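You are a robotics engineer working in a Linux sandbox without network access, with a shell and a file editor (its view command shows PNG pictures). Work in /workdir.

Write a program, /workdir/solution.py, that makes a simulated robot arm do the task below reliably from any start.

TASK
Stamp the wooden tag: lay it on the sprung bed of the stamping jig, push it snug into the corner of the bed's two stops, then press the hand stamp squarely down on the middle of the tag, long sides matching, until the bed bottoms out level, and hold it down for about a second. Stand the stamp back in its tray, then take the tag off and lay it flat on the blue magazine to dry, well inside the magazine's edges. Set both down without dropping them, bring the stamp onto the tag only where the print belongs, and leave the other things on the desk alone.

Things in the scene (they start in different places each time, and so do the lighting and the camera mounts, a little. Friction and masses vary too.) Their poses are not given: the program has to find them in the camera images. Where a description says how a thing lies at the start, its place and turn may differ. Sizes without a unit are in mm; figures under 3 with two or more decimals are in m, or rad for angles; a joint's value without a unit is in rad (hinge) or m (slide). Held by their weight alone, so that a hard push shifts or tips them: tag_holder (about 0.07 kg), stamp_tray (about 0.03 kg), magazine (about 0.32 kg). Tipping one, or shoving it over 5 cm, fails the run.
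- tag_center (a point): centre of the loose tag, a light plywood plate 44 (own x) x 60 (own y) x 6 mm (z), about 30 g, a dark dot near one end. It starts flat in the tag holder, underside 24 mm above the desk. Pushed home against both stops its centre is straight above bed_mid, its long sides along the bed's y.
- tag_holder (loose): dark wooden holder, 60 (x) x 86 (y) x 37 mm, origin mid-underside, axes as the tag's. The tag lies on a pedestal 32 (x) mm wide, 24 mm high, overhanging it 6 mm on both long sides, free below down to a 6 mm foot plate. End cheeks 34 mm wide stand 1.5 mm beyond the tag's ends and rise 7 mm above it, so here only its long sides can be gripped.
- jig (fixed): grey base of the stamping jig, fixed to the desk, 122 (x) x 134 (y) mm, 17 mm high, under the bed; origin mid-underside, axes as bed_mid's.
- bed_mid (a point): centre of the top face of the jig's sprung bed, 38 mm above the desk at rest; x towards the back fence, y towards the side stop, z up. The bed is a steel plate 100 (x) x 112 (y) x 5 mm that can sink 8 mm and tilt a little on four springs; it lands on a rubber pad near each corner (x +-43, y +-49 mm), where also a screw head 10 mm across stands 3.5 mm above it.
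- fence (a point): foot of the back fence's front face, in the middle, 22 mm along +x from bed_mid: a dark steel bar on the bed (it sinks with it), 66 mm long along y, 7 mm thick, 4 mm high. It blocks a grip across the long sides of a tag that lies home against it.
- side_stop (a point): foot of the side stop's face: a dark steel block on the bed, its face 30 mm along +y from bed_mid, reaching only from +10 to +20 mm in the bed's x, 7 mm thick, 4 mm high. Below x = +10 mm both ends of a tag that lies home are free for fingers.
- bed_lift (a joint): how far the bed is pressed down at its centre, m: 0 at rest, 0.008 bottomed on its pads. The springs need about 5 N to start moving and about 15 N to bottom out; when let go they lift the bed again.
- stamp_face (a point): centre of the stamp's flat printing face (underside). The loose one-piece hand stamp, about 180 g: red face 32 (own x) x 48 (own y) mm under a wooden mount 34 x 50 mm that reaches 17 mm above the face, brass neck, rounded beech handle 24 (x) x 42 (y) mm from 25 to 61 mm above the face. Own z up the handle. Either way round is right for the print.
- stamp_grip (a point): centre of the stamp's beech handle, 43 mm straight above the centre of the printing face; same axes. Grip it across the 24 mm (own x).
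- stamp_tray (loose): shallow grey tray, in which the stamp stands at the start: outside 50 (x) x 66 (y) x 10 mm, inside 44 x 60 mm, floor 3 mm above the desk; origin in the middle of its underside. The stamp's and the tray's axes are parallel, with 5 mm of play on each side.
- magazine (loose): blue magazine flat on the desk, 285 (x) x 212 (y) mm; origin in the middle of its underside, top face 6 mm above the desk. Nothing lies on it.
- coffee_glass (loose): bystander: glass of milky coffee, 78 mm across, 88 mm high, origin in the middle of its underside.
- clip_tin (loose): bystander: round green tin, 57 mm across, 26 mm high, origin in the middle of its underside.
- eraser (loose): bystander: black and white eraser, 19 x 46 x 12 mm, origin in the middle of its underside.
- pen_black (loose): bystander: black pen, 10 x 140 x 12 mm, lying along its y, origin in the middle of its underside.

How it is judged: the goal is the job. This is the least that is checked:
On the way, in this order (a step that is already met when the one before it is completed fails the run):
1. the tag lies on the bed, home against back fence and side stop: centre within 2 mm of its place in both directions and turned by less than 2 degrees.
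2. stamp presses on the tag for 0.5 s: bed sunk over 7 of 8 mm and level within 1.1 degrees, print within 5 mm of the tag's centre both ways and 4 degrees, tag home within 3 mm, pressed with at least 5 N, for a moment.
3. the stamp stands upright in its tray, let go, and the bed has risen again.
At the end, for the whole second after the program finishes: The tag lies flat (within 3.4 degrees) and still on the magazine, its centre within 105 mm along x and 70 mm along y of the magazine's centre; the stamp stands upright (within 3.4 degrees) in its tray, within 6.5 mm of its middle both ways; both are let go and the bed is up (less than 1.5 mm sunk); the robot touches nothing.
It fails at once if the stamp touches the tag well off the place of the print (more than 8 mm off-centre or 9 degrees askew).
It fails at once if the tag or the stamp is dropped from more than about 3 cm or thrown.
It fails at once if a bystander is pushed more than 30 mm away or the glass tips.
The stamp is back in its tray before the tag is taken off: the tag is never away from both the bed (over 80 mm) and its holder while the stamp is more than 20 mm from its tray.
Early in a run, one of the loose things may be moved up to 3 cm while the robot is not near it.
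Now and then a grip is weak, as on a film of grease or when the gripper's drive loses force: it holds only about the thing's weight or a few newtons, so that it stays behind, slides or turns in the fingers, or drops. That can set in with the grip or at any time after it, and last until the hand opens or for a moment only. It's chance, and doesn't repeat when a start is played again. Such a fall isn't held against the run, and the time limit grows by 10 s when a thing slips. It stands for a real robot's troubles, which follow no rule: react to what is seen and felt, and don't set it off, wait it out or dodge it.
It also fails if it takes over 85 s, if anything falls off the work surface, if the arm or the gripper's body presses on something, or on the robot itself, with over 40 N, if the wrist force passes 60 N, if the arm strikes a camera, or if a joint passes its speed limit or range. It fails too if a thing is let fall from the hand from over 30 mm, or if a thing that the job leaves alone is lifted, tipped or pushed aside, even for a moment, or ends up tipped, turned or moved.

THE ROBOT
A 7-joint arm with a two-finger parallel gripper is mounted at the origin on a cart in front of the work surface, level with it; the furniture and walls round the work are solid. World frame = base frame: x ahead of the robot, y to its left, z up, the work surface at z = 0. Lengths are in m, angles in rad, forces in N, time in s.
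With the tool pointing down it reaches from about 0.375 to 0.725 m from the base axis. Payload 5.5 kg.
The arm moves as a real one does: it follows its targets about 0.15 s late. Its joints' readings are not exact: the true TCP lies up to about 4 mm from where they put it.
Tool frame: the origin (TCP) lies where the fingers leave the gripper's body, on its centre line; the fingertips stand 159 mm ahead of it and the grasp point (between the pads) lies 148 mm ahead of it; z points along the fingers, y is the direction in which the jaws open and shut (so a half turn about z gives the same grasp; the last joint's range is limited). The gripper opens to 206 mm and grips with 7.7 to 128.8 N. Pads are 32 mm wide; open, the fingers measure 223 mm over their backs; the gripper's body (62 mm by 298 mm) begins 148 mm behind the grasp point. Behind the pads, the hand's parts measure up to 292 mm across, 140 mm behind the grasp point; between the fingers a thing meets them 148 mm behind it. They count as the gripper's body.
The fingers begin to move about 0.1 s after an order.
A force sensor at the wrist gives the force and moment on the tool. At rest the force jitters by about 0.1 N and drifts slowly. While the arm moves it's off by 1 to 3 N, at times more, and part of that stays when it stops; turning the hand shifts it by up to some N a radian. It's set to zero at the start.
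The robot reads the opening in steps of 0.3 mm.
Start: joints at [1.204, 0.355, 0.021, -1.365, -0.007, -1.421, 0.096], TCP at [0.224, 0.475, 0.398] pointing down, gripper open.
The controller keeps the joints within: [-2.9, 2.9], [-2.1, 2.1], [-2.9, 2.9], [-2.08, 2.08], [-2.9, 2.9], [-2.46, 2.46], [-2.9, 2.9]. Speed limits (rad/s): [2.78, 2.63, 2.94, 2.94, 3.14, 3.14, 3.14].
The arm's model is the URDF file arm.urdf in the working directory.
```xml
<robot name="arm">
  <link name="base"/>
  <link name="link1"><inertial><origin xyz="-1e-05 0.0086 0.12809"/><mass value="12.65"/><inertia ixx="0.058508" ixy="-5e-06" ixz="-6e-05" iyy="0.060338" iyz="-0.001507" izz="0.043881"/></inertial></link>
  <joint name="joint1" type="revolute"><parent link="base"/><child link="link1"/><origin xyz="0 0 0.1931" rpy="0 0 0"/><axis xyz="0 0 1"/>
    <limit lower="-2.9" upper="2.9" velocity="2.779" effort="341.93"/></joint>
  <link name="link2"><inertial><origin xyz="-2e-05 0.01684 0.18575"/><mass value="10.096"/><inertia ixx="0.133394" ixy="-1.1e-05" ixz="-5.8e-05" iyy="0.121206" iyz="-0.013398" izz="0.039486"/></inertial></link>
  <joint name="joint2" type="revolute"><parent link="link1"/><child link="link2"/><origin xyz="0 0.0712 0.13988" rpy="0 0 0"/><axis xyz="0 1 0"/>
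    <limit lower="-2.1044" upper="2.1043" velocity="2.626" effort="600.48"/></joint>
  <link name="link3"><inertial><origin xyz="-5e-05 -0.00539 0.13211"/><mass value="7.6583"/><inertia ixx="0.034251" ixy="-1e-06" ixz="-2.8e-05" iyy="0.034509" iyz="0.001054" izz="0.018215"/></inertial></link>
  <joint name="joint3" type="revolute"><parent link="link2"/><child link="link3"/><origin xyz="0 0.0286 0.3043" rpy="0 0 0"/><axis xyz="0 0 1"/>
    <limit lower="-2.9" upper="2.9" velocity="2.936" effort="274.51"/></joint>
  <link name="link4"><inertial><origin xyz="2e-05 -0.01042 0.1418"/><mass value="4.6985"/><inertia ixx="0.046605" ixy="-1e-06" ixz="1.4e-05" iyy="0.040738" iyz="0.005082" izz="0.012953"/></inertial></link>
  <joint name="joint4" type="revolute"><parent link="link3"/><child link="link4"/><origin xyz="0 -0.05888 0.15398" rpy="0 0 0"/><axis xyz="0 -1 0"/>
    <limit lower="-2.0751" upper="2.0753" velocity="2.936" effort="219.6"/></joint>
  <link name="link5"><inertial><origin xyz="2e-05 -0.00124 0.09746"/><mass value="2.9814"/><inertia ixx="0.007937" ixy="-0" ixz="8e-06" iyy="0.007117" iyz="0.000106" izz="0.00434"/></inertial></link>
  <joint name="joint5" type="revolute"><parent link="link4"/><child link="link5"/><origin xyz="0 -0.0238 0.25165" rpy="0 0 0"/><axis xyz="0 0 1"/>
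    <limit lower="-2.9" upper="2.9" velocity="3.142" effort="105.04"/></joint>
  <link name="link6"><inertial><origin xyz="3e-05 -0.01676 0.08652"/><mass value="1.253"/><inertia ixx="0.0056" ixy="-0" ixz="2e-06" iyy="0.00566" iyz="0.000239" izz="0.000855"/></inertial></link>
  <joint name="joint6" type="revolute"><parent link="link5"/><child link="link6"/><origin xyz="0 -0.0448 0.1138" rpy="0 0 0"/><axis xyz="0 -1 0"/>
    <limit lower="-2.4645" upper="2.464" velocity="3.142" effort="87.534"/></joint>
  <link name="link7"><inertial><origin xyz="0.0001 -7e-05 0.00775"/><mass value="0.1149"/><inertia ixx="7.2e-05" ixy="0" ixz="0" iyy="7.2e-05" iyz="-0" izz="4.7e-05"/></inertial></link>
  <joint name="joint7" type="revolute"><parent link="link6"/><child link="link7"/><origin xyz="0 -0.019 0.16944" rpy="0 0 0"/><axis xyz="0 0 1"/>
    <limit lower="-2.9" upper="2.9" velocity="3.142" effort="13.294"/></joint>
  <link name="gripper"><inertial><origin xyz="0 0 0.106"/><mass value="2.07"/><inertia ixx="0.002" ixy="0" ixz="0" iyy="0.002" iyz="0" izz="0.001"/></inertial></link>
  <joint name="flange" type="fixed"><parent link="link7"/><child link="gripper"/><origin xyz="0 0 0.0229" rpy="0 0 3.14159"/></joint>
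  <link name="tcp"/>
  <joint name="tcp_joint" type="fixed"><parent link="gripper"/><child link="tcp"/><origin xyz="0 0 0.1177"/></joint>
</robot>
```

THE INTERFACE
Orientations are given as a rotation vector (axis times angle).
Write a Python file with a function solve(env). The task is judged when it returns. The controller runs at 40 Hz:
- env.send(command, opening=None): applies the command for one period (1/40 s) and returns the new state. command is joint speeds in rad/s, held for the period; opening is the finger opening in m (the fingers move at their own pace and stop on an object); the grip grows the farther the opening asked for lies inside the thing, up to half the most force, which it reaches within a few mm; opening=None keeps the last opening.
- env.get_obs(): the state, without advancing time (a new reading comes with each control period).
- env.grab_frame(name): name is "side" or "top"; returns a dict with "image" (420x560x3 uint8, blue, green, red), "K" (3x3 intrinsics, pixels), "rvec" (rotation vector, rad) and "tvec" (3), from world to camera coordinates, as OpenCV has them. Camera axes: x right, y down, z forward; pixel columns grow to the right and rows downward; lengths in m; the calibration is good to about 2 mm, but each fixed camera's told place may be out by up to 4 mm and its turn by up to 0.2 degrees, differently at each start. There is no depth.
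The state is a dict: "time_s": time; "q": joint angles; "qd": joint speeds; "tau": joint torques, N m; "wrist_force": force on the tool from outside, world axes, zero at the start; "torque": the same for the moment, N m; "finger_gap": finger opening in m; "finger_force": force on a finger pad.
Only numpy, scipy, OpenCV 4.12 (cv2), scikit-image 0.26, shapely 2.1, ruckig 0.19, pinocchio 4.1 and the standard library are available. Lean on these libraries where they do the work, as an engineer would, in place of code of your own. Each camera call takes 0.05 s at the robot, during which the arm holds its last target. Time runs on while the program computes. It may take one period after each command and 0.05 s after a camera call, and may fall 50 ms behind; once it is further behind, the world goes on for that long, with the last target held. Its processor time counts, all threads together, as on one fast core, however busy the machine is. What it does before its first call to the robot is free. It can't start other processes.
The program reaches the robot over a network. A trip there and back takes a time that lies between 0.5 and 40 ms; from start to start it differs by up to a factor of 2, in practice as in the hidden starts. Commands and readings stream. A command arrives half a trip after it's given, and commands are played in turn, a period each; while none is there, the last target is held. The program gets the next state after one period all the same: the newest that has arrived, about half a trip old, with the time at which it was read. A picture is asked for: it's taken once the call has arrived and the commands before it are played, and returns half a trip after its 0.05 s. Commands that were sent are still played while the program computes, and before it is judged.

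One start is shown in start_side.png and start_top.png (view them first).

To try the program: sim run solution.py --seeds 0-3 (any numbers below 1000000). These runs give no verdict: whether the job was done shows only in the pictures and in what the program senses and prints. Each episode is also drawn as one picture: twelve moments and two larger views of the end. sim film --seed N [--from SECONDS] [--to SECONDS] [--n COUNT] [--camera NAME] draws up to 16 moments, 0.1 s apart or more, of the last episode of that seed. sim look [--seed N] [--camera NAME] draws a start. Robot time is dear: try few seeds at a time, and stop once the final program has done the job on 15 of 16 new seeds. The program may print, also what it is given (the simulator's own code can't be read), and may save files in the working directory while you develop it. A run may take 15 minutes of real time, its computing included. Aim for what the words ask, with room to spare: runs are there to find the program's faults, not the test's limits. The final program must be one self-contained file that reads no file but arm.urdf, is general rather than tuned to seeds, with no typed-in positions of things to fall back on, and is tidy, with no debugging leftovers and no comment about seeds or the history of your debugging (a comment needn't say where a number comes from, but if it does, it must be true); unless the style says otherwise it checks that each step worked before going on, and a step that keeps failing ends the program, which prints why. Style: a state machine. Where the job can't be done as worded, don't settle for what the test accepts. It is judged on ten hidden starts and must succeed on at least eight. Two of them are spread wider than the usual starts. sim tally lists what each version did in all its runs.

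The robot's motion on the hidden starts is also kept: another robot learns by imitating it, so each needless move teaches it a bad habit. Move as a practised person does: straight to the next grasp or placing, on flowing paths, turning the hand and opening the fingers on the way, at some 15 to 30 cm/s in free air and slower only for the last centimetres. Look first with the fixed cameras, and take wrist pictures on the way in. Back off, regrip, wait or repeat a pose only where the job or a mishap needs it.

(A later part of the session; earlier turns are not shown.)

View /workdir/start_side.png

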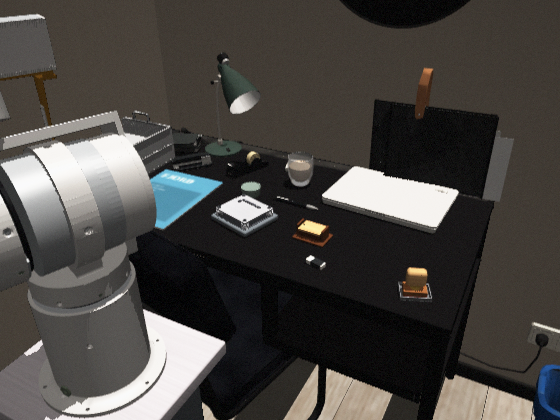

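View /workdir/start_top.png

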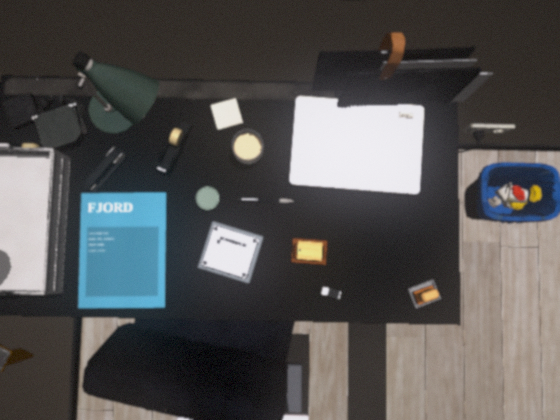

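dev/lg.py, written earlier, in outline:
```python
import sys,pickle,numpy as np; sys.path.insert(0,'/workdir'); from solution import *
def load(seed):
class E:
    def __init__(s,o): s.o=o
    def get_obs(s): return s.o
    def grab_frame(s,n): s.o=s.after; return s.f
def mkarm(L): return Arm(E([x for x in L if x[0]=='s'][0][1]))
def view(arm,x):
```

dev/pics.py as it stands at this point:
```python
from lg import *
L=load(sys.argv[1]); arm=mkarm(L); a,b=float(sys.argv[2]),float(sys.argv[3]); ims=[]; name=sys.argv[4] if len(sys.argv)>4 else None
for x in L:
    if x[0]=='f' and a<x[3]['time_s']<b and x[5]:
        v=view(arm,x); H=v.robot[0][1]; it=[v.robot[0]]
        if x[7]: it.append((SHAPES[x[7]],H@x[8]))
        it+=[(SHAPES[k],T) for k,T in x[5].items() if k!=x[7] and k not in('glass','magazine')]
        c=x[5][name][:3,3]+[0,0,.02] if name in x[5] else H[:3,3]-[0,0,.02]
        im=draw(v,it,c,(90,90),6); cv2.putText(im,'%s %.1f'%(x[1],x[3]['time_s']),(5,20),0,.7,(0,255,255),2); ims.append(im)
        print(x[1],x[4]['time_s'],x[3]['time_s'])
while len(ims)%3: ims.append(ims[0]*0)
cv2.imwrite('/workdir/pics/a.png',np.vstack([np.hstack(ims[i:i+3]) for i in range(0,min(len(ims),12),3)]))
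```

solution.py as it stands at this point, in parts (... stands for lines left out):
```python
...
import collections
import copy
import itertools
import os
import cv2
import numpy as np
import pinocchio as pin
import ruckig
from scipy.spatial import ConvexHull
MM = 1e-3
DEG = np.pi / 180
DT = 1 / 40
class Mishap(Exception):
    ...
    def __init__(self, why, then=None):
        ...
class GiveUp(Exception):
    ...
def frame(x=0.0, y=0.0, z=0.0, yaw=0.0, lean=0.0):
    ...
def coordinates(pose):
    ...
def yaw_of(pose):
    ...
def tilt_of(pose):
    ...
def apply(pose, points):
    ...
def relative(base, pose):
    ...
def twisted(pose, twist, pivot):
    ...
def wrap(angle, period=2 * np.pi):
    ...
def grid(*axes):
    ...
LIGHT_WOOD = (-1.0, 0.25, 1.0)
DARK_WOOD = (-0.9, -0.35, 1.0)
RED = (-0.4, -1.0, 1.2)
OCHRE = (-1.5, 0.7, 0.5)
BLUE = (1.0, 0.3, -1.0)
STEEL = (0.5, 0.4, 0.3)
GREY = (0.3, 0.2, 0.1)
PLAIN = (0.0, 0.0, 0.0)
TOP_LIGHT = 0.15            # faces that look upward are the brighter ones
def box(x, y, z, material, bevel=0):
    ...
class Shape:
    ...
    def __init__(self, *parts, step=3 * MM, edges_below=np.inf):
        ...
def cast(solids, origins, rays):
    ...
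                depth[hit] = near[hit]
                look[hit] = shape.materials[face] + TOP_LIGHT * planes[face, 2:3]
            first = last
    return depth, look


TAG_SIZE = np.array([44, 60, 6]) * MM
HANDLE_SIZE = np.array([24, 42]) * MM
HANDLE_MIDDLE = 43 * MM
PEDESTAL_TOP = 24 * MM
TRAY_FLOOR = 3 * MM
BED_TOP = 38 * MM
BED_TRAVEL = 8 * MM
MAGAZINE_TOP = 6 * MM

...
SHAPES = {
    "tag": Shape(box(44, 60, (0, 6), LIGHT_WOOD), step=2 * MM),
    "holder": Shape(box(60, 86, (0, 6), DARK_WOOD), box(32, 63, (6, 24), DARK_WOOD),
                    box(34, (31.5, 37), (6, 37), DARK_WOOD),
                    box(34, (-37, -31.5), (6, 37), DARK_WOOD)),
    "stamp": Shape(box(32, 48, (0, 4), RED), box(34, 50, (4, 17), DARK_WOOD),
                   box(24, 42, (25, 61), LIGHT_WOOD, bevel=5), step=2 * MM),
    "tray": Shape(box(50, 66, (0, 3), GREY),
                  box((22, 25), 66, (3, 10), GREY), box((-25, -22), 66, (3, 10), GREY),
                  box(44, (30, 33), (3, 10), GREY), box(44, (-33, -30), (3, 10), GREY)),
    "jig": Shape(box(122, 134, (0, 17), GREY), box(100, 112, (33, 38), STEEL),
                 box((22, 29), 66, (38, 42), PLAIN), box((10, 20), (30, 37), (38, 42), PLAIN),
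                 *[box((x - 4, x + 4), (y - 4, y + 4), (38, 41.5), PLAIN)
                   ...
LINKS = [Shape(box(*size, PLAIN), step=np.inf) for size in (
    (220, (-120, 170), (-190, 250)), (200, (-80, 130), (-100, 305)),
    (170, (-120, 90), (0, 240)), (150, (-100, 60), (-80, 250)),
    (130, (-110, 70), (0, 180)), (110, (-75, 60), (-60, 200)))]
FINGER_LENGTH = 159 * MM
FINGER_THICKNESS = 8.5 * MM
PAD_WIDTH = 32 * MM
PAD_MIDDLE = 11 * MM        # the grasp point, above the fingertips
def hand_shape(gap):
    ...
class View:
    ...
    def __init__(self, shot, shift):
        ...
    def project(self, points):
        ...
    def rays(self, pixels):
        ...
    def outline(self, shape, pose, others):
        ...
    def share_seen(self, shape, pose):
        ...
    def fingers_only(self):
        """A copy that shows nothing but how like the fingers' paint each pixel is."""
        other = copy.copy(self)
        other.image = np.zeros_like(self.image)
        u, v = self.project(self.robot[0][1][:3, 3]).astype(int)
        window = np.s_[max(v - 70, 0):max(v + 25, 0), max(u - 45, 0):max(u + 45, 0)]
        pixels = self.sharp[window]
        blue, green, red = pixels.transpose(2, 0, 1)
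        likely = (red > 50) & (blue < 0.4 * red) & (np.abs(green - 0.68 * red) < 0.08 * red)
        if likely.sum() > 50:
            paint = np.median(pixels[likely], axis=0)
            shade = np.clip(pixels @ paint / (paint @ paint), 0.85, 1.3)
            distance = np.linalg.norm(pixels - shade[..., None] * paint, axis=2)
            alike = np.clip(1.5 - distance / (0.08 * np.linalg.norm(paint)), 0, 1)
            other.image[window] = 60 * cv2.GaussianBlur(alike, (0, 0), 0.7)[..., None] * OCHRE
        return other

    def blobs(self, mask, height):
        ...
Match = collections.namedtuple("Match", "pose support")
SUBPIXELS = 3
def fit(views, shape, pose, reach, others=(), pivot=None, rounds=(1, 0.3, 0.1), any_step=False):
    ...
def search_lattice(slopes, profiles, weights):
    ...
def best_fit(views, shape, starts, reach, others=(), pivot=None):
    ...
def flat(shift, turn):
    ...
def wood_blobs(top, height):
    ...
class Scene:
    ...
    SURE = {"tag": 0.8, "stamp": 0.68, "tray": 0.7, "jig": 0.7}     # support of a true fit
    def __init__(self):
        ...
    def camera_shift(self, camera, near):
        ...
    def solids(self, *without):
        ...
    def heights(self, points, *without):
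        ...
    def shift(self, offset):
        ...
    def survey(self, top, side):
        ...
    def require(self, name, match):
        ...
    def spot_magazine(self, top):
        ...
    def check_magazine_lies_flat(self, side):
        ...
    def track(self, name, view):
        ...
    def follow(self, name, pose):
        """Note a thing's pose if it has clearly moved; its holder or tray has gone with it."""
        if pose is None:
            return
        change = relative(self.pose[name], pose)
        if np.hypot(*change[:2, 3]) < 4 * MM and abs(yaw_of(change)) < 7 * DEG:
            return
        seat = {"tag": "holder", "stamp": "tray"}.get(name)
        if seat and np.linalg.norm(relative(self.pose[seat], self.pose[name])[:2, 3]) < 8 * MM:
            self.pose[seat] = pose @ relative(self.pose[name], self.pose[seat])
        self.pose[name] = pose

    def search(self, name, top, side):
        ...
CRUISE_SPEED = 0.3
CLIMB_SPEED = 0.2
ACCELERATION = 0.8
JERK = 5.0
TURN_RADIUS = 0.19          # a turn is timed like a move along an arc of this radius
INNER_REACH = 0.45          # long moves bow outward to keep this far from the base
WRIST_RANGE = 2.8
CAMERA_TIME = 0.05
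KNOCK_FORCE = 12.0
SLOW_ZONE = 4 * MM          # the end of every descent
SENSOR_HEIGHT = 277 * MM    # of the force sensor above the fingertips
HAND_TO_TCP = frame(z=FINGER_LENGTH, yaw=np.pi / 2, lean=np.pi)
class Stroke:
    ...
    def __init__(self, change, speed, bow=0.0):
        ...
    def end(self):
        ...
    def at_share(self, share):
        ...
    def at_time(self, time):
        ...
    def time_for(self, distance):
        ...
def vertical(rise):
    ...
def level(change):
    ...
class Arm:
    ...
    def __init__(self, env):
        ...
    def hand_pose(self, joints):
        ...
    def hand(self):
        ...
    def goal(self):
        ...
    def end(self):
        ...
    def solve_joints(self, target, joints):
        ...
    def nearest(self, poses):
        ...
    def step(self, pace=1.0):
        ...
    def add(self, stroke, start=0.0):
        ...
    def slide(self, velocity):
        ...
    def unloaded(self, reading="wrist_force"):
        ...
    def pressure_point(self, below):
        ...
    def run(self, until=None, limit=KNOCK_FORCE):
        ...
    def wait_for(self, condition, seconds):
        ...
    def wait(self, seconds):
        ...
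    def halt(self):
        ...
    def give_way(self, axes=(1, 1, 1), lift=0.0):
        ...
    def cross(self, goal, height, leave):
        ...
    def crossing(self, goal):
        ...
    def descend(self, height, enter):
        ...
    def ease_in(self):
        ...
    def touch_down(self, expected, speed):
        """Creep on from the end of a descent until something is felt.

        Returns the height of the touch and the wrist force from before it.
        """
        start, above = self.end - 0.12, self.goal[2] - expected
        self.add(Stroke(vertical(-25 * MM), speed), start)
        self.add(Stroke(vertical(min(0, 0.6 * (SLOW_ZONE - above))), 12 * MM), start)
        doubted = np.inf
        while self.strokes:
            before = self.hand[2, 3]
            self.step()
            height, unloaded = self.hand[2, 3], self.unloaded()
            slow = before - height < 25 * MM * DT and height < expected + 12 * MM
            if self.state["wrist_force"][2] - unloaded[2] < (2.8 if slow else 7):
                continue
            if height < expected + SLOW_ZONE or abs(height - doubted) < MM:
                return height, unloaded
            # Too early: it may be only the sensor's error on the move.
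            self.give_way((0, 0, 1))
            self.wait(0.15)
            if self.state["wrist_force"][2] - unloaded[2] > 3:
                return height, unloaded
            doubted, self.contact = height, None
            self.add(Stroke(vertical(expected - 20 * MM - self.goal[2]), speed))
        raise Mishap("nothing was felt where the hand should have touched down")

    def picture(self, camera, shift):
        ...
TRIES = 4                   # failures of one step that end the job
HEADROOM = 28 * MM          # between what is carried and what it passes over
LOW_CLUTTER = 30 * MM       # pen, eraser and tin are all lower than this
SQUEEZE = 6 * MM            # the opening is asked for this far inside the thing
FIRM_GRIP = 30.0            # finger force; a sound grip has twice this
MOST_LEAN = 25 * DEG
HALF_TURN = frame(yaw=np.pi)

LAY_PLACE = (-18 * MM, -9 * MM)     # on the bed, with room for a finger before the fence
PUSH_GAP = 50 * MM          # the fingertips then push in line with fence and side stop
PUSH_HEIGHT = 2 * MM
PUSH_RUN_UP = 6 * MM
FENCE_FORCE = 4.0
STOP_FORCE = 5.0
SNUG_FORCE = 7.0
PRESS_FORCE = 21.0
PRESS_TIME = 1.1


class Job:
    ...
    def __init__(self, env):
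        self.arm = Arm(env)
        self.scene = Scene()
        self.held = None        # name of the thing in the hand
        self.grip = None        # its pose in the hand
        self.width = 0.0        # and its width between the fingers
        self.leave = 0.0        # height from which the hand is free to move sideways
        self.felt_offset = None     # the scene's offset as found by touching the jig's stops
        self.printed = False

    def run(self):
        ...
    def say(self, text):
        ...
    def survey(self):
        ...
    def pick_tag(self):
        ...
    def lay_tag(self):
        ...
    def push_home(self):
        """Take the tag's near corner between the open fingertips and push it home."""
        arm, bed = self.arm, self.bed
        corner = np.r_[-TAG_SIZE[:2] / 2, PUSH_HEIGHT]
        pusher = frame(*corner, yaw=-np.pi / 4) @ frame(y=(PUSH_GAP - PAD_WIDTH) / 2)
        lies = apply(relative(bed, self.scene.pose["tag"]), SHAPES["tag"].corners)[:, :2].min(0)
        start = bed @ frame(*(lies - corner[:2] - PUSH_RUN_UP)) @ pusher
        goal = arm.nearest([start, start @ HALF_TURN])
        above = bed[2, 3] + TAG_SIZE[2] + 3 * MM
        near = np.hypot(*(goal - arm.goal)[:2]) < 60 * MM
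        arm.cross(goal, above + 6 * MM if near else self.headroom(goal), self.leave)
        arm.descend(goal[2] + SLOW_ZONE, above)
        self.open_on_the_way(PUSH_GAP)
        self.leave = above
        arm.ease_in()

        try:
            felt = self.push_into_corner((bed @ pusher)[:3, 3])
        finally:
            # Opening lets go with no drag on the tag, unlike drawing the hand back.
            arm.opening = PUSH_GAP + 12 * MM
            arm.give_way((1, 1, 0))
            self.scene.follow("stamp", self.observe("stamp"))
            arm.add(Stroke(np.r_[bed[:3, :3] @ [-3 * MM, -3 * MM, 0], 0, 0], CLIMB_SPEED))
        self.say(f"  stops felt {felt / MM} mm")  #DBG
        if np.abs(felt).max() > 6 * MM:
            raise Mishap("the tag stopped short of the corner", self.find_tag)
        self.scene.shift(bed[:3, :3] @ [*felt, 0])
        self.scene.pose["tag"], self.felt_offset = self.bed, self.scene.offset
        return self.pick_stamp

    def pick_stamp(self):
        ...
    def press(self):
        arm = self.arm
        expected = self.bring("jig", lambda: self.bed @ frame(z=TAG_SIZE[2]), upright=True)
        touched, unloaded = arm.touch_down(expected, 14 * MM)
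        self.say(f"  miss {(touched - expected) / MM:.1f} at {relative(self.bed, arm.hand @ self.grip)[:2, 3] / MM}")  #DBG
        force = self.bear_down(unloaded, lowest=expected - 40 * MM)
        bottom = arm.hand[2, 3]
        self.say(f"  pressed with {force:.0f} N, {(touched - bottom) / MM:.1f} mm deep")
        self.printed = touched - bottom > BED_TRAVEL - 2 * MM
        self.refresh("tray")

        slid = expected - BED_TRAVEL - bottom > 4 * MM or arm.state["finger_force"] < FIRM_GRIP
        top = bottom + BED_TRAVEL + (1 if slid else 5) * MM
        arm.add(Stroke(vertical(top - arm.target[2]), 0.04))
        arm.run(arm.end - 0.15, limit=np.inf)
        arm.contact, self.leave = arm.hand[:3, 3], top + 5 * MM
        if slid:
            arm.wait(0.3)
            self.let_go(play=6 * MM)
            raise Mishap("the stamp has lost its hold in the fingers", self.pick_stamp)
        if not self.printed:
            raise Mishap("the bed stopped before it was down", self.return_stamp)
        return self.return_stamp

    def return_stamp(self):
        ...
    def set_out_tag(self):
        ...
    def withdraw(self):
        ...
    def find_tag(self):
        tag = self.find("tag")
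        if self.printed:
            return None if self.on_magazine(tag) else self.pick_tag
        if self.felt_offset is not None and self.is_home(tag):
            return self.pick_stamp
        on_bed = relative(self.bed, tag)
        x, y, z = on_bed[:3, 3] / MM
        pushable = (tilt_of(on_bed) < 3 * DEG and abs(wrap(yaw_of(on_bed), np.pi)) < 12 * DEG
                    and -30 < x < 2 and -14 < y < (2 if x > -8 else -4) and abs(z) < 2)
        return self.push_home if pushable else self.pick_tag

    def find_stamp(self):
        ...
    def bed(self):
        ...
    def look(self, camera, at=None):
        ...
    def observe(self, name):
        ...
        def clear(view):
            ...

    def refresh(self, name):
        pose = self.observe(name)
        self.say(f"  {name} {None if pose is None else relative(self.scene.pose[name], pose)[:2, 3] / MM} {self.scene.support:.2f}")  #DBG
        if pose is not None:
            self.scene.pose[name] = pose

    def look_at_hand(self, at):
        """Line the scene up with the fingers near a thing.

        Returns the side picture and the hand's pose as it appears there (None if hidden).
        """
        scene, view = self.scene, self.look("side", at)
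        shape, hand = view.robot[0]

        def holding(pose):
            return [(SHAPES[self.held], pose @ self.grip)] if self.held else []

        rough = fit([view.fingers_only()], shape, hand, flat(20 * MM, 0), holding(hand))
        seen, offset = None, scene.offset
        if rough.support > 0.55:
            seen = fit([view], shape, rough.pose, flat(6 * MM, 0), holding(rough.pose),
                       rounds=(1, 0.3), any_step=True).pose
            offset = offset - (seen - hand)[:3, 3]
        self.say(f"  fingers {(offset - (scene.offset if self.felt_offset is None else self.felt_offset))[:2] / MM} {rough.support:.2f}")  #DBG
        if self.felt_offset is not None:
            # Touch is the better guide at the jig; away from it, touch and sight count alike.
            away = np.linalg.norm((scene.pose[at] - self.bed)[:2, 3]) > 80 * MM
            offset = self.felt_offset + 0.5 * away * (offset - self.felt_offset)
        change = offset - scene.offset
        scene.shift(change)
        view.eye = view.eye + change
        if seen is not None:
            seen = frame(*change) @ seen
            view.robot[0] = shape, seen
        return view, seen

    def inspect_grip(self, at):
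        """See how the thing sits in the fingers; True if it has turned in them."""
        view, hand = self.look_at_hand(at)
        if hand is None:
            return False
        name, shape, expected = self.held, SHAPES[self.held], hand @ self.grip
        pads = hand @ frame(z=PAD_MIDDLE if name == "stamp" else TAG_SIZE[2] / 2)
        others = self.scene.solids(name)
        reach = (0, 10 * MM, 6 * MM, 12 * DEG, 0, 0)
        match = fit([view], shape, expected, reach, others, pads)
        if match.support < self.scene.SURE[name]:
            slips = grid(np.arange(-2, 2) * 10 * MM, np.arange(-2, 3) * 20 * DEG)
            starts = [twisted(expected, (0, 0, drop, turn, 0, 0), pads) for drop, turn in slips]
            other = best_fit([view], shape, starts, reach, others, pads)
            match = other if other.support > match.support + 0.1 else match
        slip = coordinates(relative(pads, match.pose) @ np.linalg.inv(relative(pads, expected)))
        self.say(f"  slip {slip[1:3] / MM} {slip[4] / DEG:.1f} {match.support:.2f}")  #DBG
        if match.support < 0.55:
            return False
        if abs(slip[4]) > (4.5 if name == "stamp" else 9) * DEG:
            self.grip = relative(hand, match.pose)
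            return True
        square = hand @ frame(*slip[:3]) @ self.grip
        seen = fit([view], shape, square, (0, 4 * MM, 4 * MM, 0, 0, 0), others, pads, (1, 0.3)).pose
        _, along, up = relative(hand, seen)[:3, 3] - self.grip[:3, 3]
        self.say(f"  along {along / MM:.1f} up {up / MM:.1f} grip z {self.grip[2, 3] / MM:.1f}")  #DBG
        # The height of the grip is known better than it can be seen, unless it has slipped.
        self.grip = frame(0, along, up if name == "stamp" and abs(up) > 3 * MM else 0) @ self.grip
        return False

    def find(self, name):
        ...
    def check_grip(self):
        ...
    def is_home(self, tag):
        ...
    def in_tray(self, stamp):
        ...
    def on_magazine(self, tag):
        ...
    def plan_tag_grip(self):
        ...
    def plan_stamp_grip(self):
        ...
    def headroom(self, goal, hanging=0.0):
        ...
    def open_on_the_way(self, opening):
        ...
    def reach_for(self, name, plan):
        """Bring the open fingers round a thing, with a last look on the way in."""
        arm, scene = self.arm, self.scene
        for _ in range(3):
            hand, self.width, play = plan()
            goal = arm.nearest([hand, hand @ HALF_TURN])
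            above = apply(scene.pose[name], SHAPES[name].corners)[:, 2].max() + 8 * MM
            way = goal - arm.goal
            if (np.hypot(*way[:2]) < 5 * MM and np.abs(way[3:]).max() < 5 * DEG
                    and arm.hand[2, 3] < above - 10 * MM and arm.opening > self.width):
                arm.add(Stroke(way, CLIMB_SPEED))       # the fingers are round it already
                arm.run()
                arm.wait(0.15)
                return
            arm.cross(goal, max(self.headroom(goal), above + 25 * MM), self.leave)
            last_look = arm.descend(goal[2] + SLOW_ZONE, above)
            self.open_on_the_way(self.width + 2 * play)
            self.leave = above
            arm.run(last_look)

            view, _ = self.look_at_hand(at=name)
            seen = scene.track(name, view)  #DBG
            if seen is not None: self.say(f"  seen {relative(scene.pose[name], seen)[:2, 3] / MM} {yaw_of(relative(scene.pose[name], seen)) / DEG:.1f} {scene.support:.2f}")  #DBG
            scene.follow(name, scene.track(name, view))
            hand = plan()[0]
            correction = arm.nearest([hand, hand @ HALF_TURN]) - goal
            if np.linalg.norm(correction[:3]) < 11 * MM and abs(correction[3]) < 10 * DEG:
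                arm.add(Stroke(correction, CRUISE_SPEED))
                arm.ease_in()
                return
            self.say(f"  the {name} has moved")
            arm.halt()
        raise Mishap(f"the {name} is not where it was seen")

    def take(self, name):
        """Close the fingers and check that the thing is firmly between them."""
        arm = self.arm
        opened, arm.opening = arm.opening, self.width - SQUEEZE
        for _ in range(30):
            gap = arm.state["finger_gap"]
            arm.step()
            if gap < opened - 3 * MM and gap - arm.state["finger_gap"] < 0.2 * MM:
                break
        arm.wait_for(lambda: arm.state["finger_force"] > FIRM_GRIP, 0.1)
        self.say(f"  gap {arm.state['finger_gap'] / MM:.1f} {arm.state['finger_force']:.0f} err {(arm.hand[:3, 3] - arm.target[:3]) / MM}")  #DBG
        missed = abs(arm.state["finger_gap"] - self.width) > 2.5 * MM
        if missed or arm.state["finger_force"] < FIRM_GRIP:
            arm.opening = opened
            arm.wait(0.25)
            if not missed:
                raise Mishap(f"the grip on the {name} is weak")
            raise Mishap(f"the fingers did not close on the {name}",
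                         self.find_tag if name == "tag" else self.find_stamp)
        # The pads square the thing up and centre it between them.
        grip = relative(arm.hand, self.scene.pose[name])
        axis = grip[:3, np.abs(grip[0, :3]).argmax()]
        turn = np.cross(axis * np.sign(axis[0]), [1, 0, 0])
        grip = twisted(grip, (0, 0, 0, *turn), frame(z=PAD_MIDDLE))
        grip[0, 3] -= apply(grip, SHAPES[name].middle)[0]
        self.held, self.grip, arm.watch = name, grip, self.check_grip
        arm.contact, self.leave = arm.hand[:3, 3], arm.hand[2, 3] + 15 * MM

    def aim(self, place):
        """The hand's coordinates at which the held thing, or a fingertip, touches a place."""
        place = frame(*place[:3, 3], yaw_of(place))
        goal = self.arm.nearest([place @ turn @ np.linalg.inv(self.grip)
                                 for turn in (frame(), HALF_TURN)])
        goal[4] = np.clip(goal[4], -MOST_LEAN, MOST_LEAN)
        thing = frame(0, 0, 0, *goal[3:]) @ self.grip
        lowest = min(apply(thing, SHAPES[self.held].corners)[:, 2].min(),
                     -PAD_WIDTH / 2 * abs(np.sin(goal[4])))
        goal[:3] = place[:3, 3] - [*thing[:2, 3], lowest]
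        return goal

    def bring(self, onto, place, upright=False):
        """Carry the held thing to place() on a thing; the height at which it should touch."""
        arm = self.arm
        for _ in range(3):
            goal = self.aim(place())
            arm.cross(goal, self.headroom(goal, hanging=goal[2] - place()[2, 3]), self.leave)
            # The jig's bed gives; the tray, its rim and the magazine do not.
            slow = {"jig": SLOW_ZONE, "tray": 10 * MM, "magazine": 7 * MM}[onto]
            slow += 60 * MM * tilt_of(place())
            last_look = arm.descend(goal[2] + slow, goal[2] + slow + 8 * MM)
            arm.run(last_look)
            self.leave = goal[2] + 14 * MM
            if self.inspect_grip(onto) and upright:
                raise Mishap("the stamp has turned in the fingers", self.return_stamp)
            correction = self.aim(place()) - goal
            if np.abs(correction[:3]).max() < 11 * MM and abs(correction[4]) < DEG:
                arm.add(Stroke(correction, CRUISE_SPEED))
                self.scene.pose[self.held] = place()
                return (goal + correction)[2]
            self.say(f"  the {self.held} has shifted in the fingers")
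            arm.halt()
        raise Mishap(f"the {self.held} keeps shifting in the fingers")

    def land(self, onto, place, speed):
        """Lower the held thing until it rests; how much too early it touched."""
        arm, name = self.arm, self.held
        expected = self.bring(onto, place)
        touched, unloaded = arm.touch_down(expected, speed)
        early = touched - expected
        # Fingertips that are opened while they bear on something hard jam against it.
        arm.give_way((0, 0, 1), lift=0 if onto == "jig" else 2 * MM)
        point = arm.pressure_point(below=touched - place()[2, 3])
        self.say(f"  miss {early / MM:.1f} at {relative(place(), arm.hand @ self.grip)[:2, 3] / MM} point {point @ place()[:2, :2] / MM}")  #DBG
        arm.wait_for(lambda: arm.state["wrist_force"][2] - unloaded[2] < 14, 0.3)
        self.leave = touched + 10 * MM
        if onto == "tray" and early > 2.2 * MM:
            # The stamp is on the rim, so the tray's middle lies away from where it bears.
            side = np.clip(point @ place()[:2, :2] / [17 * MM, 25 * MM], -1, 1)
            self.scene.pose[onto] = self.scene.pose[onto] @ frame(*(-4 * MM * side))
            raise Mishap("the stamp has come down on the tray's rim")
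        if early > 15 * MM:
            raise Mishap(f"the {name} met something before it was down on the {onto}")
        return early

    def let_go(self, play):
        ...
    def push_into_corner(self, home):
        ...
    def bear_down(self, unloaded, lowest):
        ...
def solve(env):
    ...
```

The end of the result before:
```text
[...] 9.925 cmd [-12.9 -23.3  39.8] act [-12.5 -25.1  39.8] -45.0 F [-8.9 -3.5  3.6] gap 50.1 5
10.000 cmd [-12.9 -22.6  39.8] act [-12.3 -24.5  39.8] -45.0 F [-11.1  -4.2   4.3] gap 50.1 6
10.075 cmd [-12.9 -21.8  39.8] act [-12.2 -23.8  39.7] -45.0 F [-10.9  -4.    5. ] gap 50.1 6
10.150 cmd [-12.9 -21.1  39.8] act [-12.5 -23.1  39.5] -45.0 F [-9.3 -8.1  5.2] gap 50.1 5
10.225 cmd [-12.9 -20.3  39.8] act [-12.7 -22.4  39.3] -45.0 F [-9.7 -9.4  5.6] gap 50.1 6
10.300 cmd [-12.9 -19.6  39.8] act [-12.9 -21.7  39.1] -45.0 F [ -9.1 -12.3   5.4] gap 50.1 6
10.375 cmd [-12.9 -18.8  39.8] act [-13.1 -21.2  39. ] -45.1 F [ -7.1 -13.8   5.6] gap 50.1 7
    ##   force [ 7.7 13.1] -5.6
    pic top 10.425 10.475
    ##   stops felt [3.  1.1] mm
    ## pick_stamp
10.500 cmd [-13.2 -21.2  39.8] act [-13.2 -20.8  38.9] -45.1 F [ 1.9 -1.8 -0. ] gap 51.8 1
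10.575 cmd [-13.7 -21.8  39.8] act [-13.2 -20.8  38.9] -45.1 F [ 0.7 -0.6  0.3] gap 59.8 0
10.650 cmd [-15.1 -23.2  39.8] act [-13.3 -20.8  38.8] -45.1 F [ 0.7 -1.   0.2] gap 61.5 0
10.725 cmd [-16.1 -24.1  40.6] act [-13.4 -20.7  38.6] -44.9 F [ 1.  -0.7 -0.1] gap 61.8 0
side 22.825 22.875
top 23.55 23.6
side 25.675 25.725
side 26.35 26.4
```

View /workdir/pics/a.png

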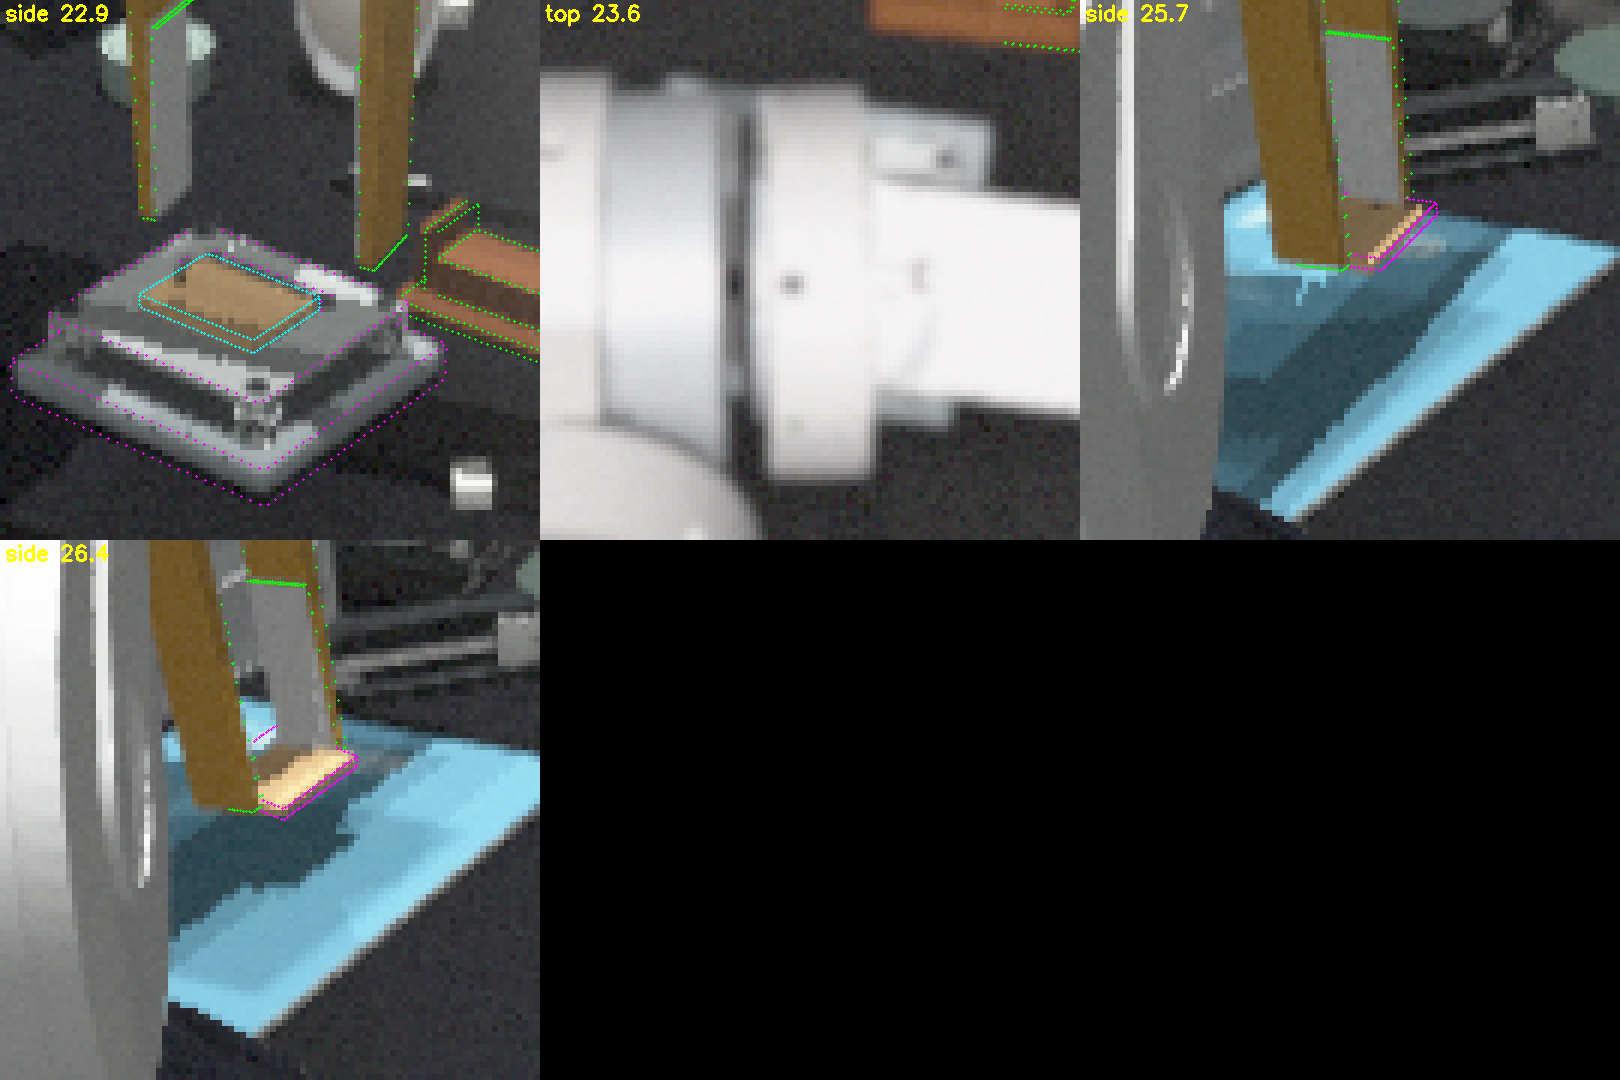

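```bash
cd /workdir/dev; cat > t8.py <<'E'
from lg import *
ims=[]
for seed,t in [a.split(':') for a in sys.argv[1:]]:
    L=load(seed); arm=mkarm(L)
    x=min([x for x in L if x[0]=='f' and x[1]=='side'],key=lambda x:abs(x[3]['time_s']-float(t)))
    v=view(arm,x); sh,H=v.robot[0]; hl=[(SHAPES[x[7]],H@x[8])] if x[7] else []
    f=v.fingers_only(); m=fit([f],sh,H,flat(.02,0),hl)
    a=draw(v,[(sh,H)]+hl,H[:3,3],(50,80),6); v.raw=np.uint8(np.clip(f.image[...,1:2]*5,0,255).repeat(3,2))
    b=draw(v,[(sh,m.pose)],H[:3,3],(50,80),6); ims.append(np.vstack([a,b]))
cv2.imwrite('/workdir/pics/a.png',np.hstack(ims))
E
python3 t8.py 8:20.8 9:16 9:21.6 6:19.7 6:23.5 6:14.8
```

View /workdir/pics/a.png

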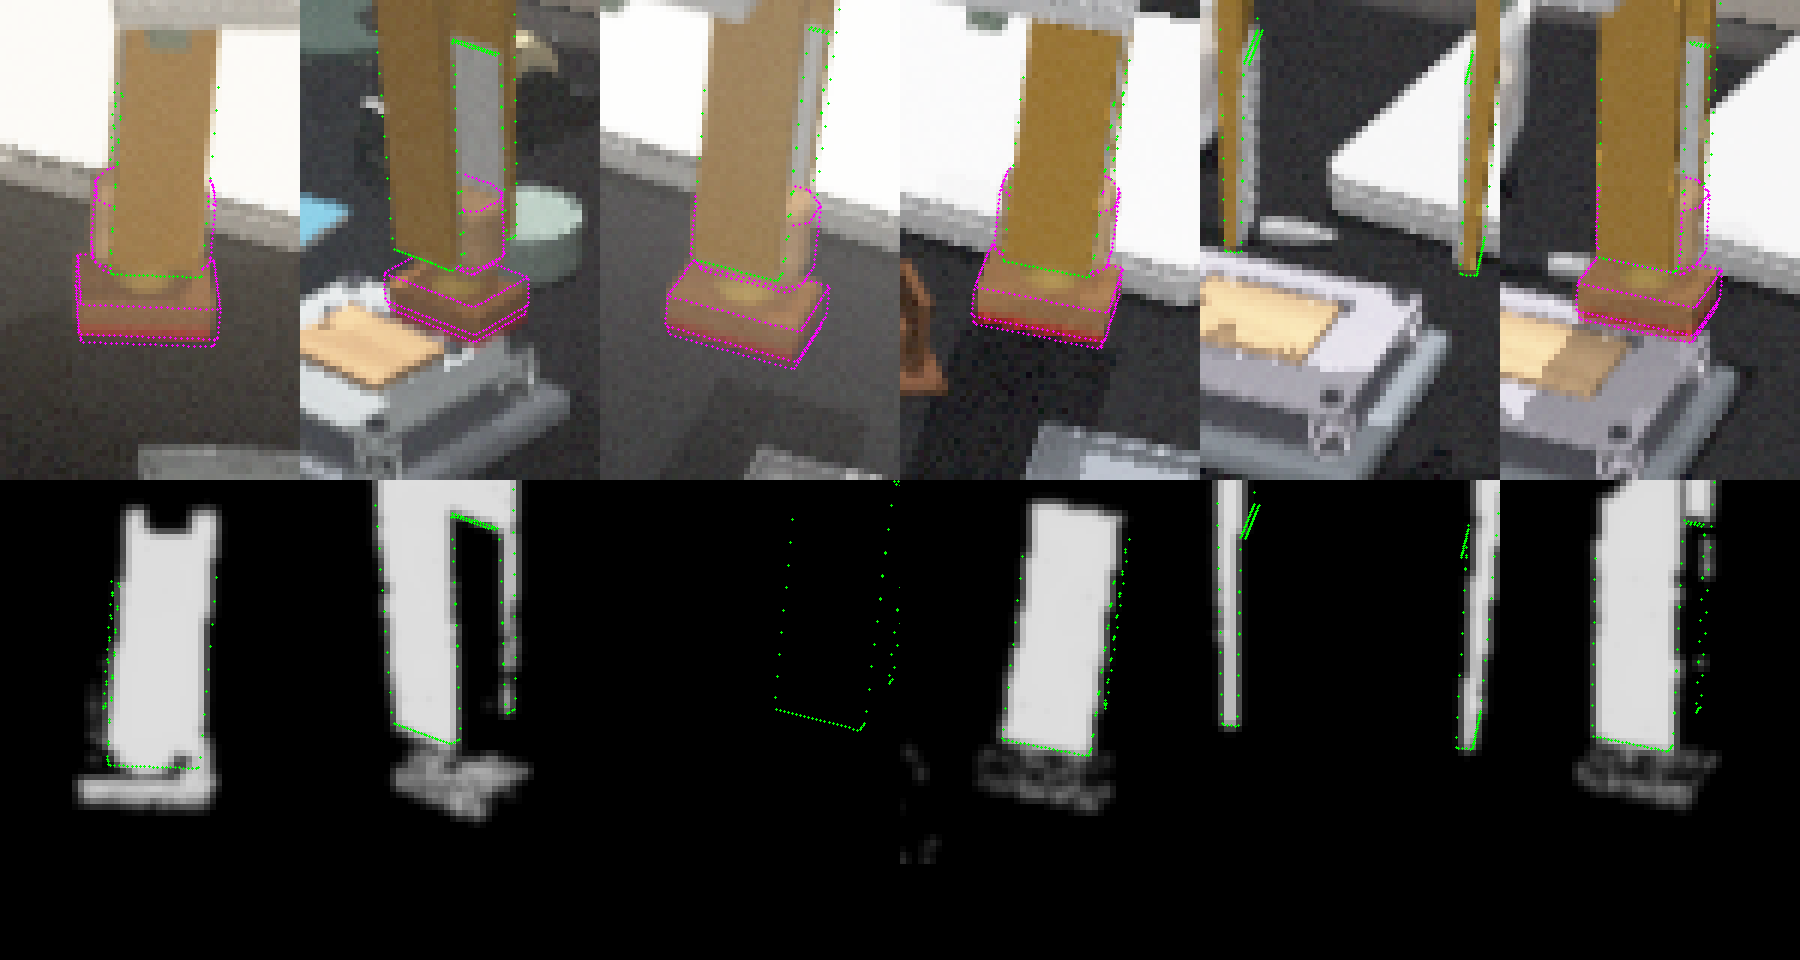

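```bash
cd /workdir/dev; python3 - <<'E'
from lg import *
L=load(7); arm=mkarm(L); F=[x for x in L if x[0]=='f']; ims=[]
P=F[2][5]
for x in F[:4]:
    v=view(arm,x); it=[(SHAPES['tag'],P['tag']),(SHAPES['holder'],P['holder']),v.robot[0]]
    if x is F[1]: v.eye=v.eye+F[2][6]['side']
    c=P['tag'][:3,3]
    if x is F[3]: it=[(SHAPES['tag'],v.robot[0][1]@x[8]),v.robot[0]]; c=v.robot[0][1][:3,3]
    print(x[6]); ims.append(draw(v,it,c,(56,70),8))
cv2.imwrite('/workdir/pics/a.png',np.hstack(ims))
E
```

View /workdir/pics/a.png

```text
{'top': array([0., 0., 0.])}
{'side': array([0., 0., 0.])}
{'side': array([ 0., -0.,  0.])}
{'side': array([ 0., -0.,  0.])}
```

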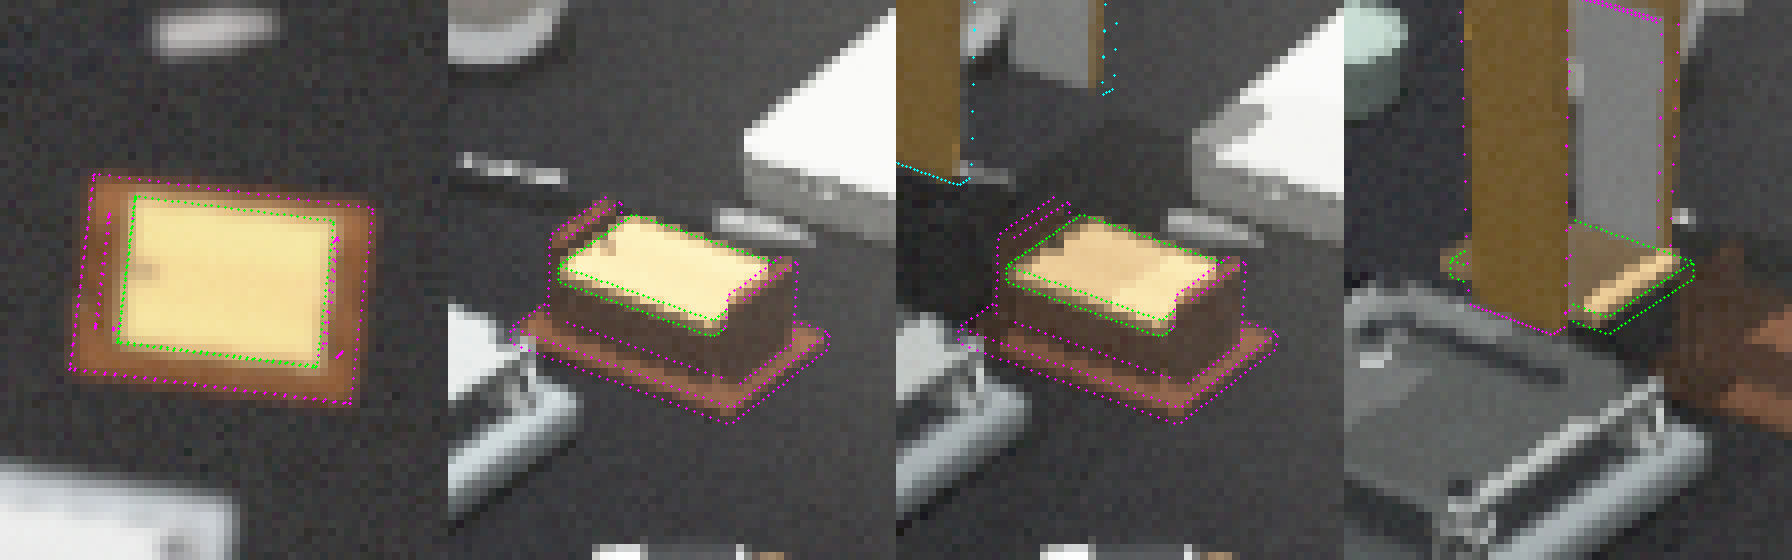

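```bash
cd /workdir/dev; python3 lg.py 7 26.35 26.7 1; cd ..; cat > dev/p5.py <<'E'
exec(open('dev/ed.py').read())
rep('''        likely = (red > 50) & (blue < 0.4 * red) & (np.abs(green - 0.68 * red) < 0.08 * red)
''','''        # Glare adds white, which leaves the differences between the colours as they are.
        likely = (red - blue > 35) & (np.abs((red - green) / (red - blue + 0.1) - 0.38) < 0.12)
        likely[-35:] = False        # only the fingers reach high above their tips
''')
rep("np.hypot(*change[:2, 3]) < 4 * MM and","np.hypot(*change[:2, 3]) < 6 * MM and")
rep('''            self.add(Stroke(vertical(expected - 20 * MM - self.goal[2]), speed))
''','''            self.add(Stroke(vertical(min(0, expected + 12 * MM - height)), 0.1))
            self.add(Stroke(vertical(expected - 20 * MM - self.goal[2]), speed))
''')
rep('''        self.felt_offset = None     # the scene's offset as found by touching the jig's stops
''','''        self.jig_felt = False   # the scene has been lined up with the hand by touch
''')
rep('''FENCE_FORCE = 4.0
''','''PUSH_OVERRUN = np.array([3.2, 1.5]) * MM    # of the hand's reading, with the tag home
FENCE_FORCE = 4.0
''')
rep("felt = self.push_into_corner((bed @ pusher)[:3, 3])","felt = self.push_into_corner((bed @ pusher)[:3, 3]) - PUSH_OVERRUN")
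rep("self.scene.pose[\"tag\"], self.felt_offset = self.bed, self.scene.offset","self.scene.pose[\"tag\"], self.jig_felt = self.bed, True")
rep("if self.felt_offset is not None and self.is_home(tag):","if self.jig_felt and self.is_home(tag):")
between('''    def look_at_hand(self, at):''','''        name, shape, expected = self.held''','''    def look_at_hand(self, at):
        """A side picture; until the jig has been felt, it lines the scene up with the fingers."""
        view = self.look("side", at)
        if self.jig_felt:
            return view
        shape, hand = view.robot[0]

        def holding(pose):
            return [(SHAPES[self.held], pose @ self.grip)] if self.held else []

        rough = fit([view.fingers_only()], shape, hand, flat(20 * MM, 0), holding(hand))
        if rough.support > 0.55:
            seen = fit([view], shape, rough.pose, flat(6 * MM, 0), holding(rough.pose),
                       rounds=(1, 0.3), any_step=True).pose
            error = (seen - hand)[:3, 3]
            self.say(f"  fingers {-error[:2] / MM} {rough.support:.2f}")  #DBG
            self.scene.shift(-error)
            view.eye = view.eye - error
        return view

    def inspect_grip(self, at):
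        """See how the thing sits in the fingers; True if it has turned in them."""
        view = self.look_at_hand(at)
        hand = view.robot[0][1]
''')
rep('''        # The height of the grip is known better than it can be seen, unless it has slipped.
        self.grip = frame(0, along, up if name == "stamp" and abs(up) > 3 * MM else 0) @ self.grip
''','''        # The height of the grip is known better than it can be seen, unless it has slid down.
        self.grip = frame(0, along, up if name == "stamp" and up < -3.5 * MM else 0) @ self.grip
''')
rep('''            view, _ = self.look_at_hand(at=name)
''','''            view = self.look_at_hand(at=name)
''')
rep('''    def aim(self, place):''','''    def aim(self, place, most_lean):''')
rep("np.clip(goal[4], -MOST_LEAN, MOST_LEAN)","np.clip(goal[4], -most_lean, most_lean)")
rep('''        arm = self.arm
        for _ in range(3):
            goal = self.aim(place())
''','''        arm = self.arm
        most_lean = 0.0 if onto == "magazine" else MOST_LEAN    # shelves stand close by there
        for _ in range(3):
            goal = self.aim(place(), most_lean)
''')
rep("correction = self.aim(place()) - goal","correction = self.aim(place(), most_lean) - goal")
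rep('''        if onto == "tray" and early > 2.2 * MM:
            # The stamp is on the rim, so the tray's middle lies away from where it bears.
            side = np.clip(point @ place()[:2, :2] / [17 * MM, 25 * MM], -1, 1)
''','''        side = np.clip(point @ place()[:2, :2] / MOUNT_SIZE * 2, -1, 1)
        if onto == "tray" and early > 2 * MM and np.abs(side).max() > 0.65:
            # The stamp is on the rim, so the tray's middle lies away from where it bears.
''')
rep('''HANDLE_SIZE = np.array([24, 42]) * MM
''','''MOUNT_SIZE = np.array([34, 50]) * MM
HANDLE_SIZE = np.array([24, 42]) * MM
''')
save()
E
python3 dev/p5.py; cd dev; cat > t9.py <<'E'
from lg import *
for seed in sys.argv[1:]:
    L=load(seed); arm=mkarm(L); print(seed,end=': ')
    for x in [x for x in L if x[0]=='f' and x[1]=='side' and x[5] and x[7]!='stamp']:
        v=view(arm,x); sh,H=v.robot[0]; ho=lambda p:[(SHAPES[x[7]],p@x[8])] if x[7] else []
        m=fit([v.fingers_only()],sh,H,flat(.02,0),ho(H)); s=fit([v],sh,m.pose,flat(.006,0),ho(m.pose),rounds=(1,.3),any_step=True)
        print('%.0f'%x[3]['time_s'],(H-s.pose)[:2,3]*1e3,'%.2f'%m.support,end='; ')
    print()
E
python3 t9.py 0 1 2 3 4 5 6 7 8 9
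```

```text
    pic side 26.35 26.4
    ##   fingers [ 0.9 -1.5] 0.89
    ##   slip [-0.8  0.2] 1.3 0.99
    ##   along -0.4 up 0.7 grip z -0.4
26.425 cmd [529.8 294.8  44.2] act [533.7 294.2  50.3] -174.0 F [-7.2 -5.5  8.3] gap 58.4 64
26.450 cmd [529.8 294.8  48.5] act [534.2 295.8  50.3] -173.9 F [-4.1 -3.5 -0.6] gap 58.4 64
26.475 cmd [529.8 294.8  50.3] act [534.4 297.6  49.9] -173.8 F [-1.6  0.2  0.3] gap 58.2 64
26.500 cmd [529.8 294.8  50.3] act [534.2 299.2  49.4] -173.8 F [-1.5 -0.  -0.4] gap 58.2 64
26.525 cmd [529.8 294.8  50.3] act [533.8 300.2  49. ] -173.7 F [-2.1 -0.4 -2. ] gap 58.2 64
26.550 cmd [529.8 294.8  50.3] act [533.2 300.8  48.8] -173.6 F [-2.2 -0.  -1. ] gap 58.2 64
26.575 cmd [529.8 294.8  50.3] act [532.5 300.9  48.9] -173.6 F [-2.6 -0.2 -1.3] gap 58.2 64
26.600 cmd [529.8 294.8  50.3] act [532.  300.7  49.1] -173.6 F [-3.  -0.5  0. ] gap 58.2 64
26.625 cmd [529.8 294.8  50.3] act [531.5 300.2  49.4] -173.6 F [-2.9 -1.   0.1] gap 58.2 64
26.650 cmd [529.8 294.8  50.3] act [531.1 299.4  49.7] -173.7 F [-3.  -1.5  0.8] gap 58.2 64
26.675 cmd [529.8 294.8  50.2] act [530.9 298.4  50. ] -173.7 F [-2.2 -3.4  0.2] gap 58.2 64
0: 4 [-3.  -3.3] 0.77; 5 [-0.9 -2.3] 1.00; 7 [-1.6  1.8] 0.93; 13 [-2.8 -0.5] 0.96; 25 [-1.3  1.6] 0.96; 27 [-3.4  0.8] 0.90; 29 [-2.2  1.2] 0.98; 
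1: 3 [ 1.7 -7.9] 0.96; 4 [-4.  -0.8] 0.93; 5 [-3.1 -1. ] 0.93; 12 [-1.7 -2.4] 0.94; 22 [-1.2 -2.9] 0.91; 25 [ 0.6 -1.3] 0.92; 27 [ 0.3 -1.8] 0.93; 
2: 4 [-5.2 -3.8] 0.69; 6 [2.9 1.5] 0.77; 6 [1.  0.8] 0.71; 9 [-0.9 -1.3] 0.91; 15 [ 2.6 -0.6] 0.94; 20 [ 6.1 -1.4] 0.93; 26 [10.3 -2.1] 0.94; 36 [12.7 -0.3] 0.94; 37 [11.7 -0.6] 0.95; 39 [10.7 -6.1] 0.45; 
3: 4 [-3.4  0.2] 0.93; 7 [ 2.6 -1.3] 0.89; 13 [2.7 0.6] 0.88; 14 [ 5.  -0.4] 0.66; 21 [ 3.1 -1. ] 0.66; 23 [ 4.  -0.7] 0.94; 26 [7.3 2.9] 0.89; 
4: 4 [ 2.3 -4.6] 0.94; 6 [1.3 0.2] 0.76; 13 [12.5  3. ] 0.71; 19 [12.6  2.4] 0.70; 25 [15.6  4.5] 0.70; 27 [15.9  3.9] 1.00; 29 [16.4  5.6] 0.74; 32 [17.8  5.1] 1.00; 
5: 4 [ 1.1 -4. ] 0.67; 7 [-1.6 -1.2] 0.92; 14 [0.2 0.1] 0.95; 27 [ 0.7 -0. ] 0.95; 29 [-0.1 -3.5] 0.91; 
6: 4 [-2.5 -2.1] 0.69; 6 [-0.5  1.2] 0.69; 12 [-3.3 -0.2] 0.80; 22 [-5.7  1.2] 0.80; 23 [2.8 0.1] 0.89; 26 [-2.3 -5.2] 0.61; 29 [-1.6 -3.6] 0.70; 
7: 3 [-1.4 -5. ] 0.95; 5 [-0.9  0.8] 0.91; 11 [-4.6 -1.4] 0.95; 21 [-1.1 -0.8] 0.74; 23 [-0.8 -2.2] 0.95; 26 [-1.1 -3.1] 0.82; 26 [1.4 0. ] 0.89; 
8: 3 [ 0.3 -4.9] 0.95; 5 [-1.1  1.7] 0.87; 12 [-2.6 -1.4] 1.00; 
9: 3 [-5.2 -6.2] 0.95; 5 [-2.6  0.5] 0.93; 13 [-1.3 -0.5] 0.82; 24 [13.6  0.3] 0.64; 26 [-2.9 -1.3] 0.93; 28 [-4.1 -2.2] 0.62;
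```

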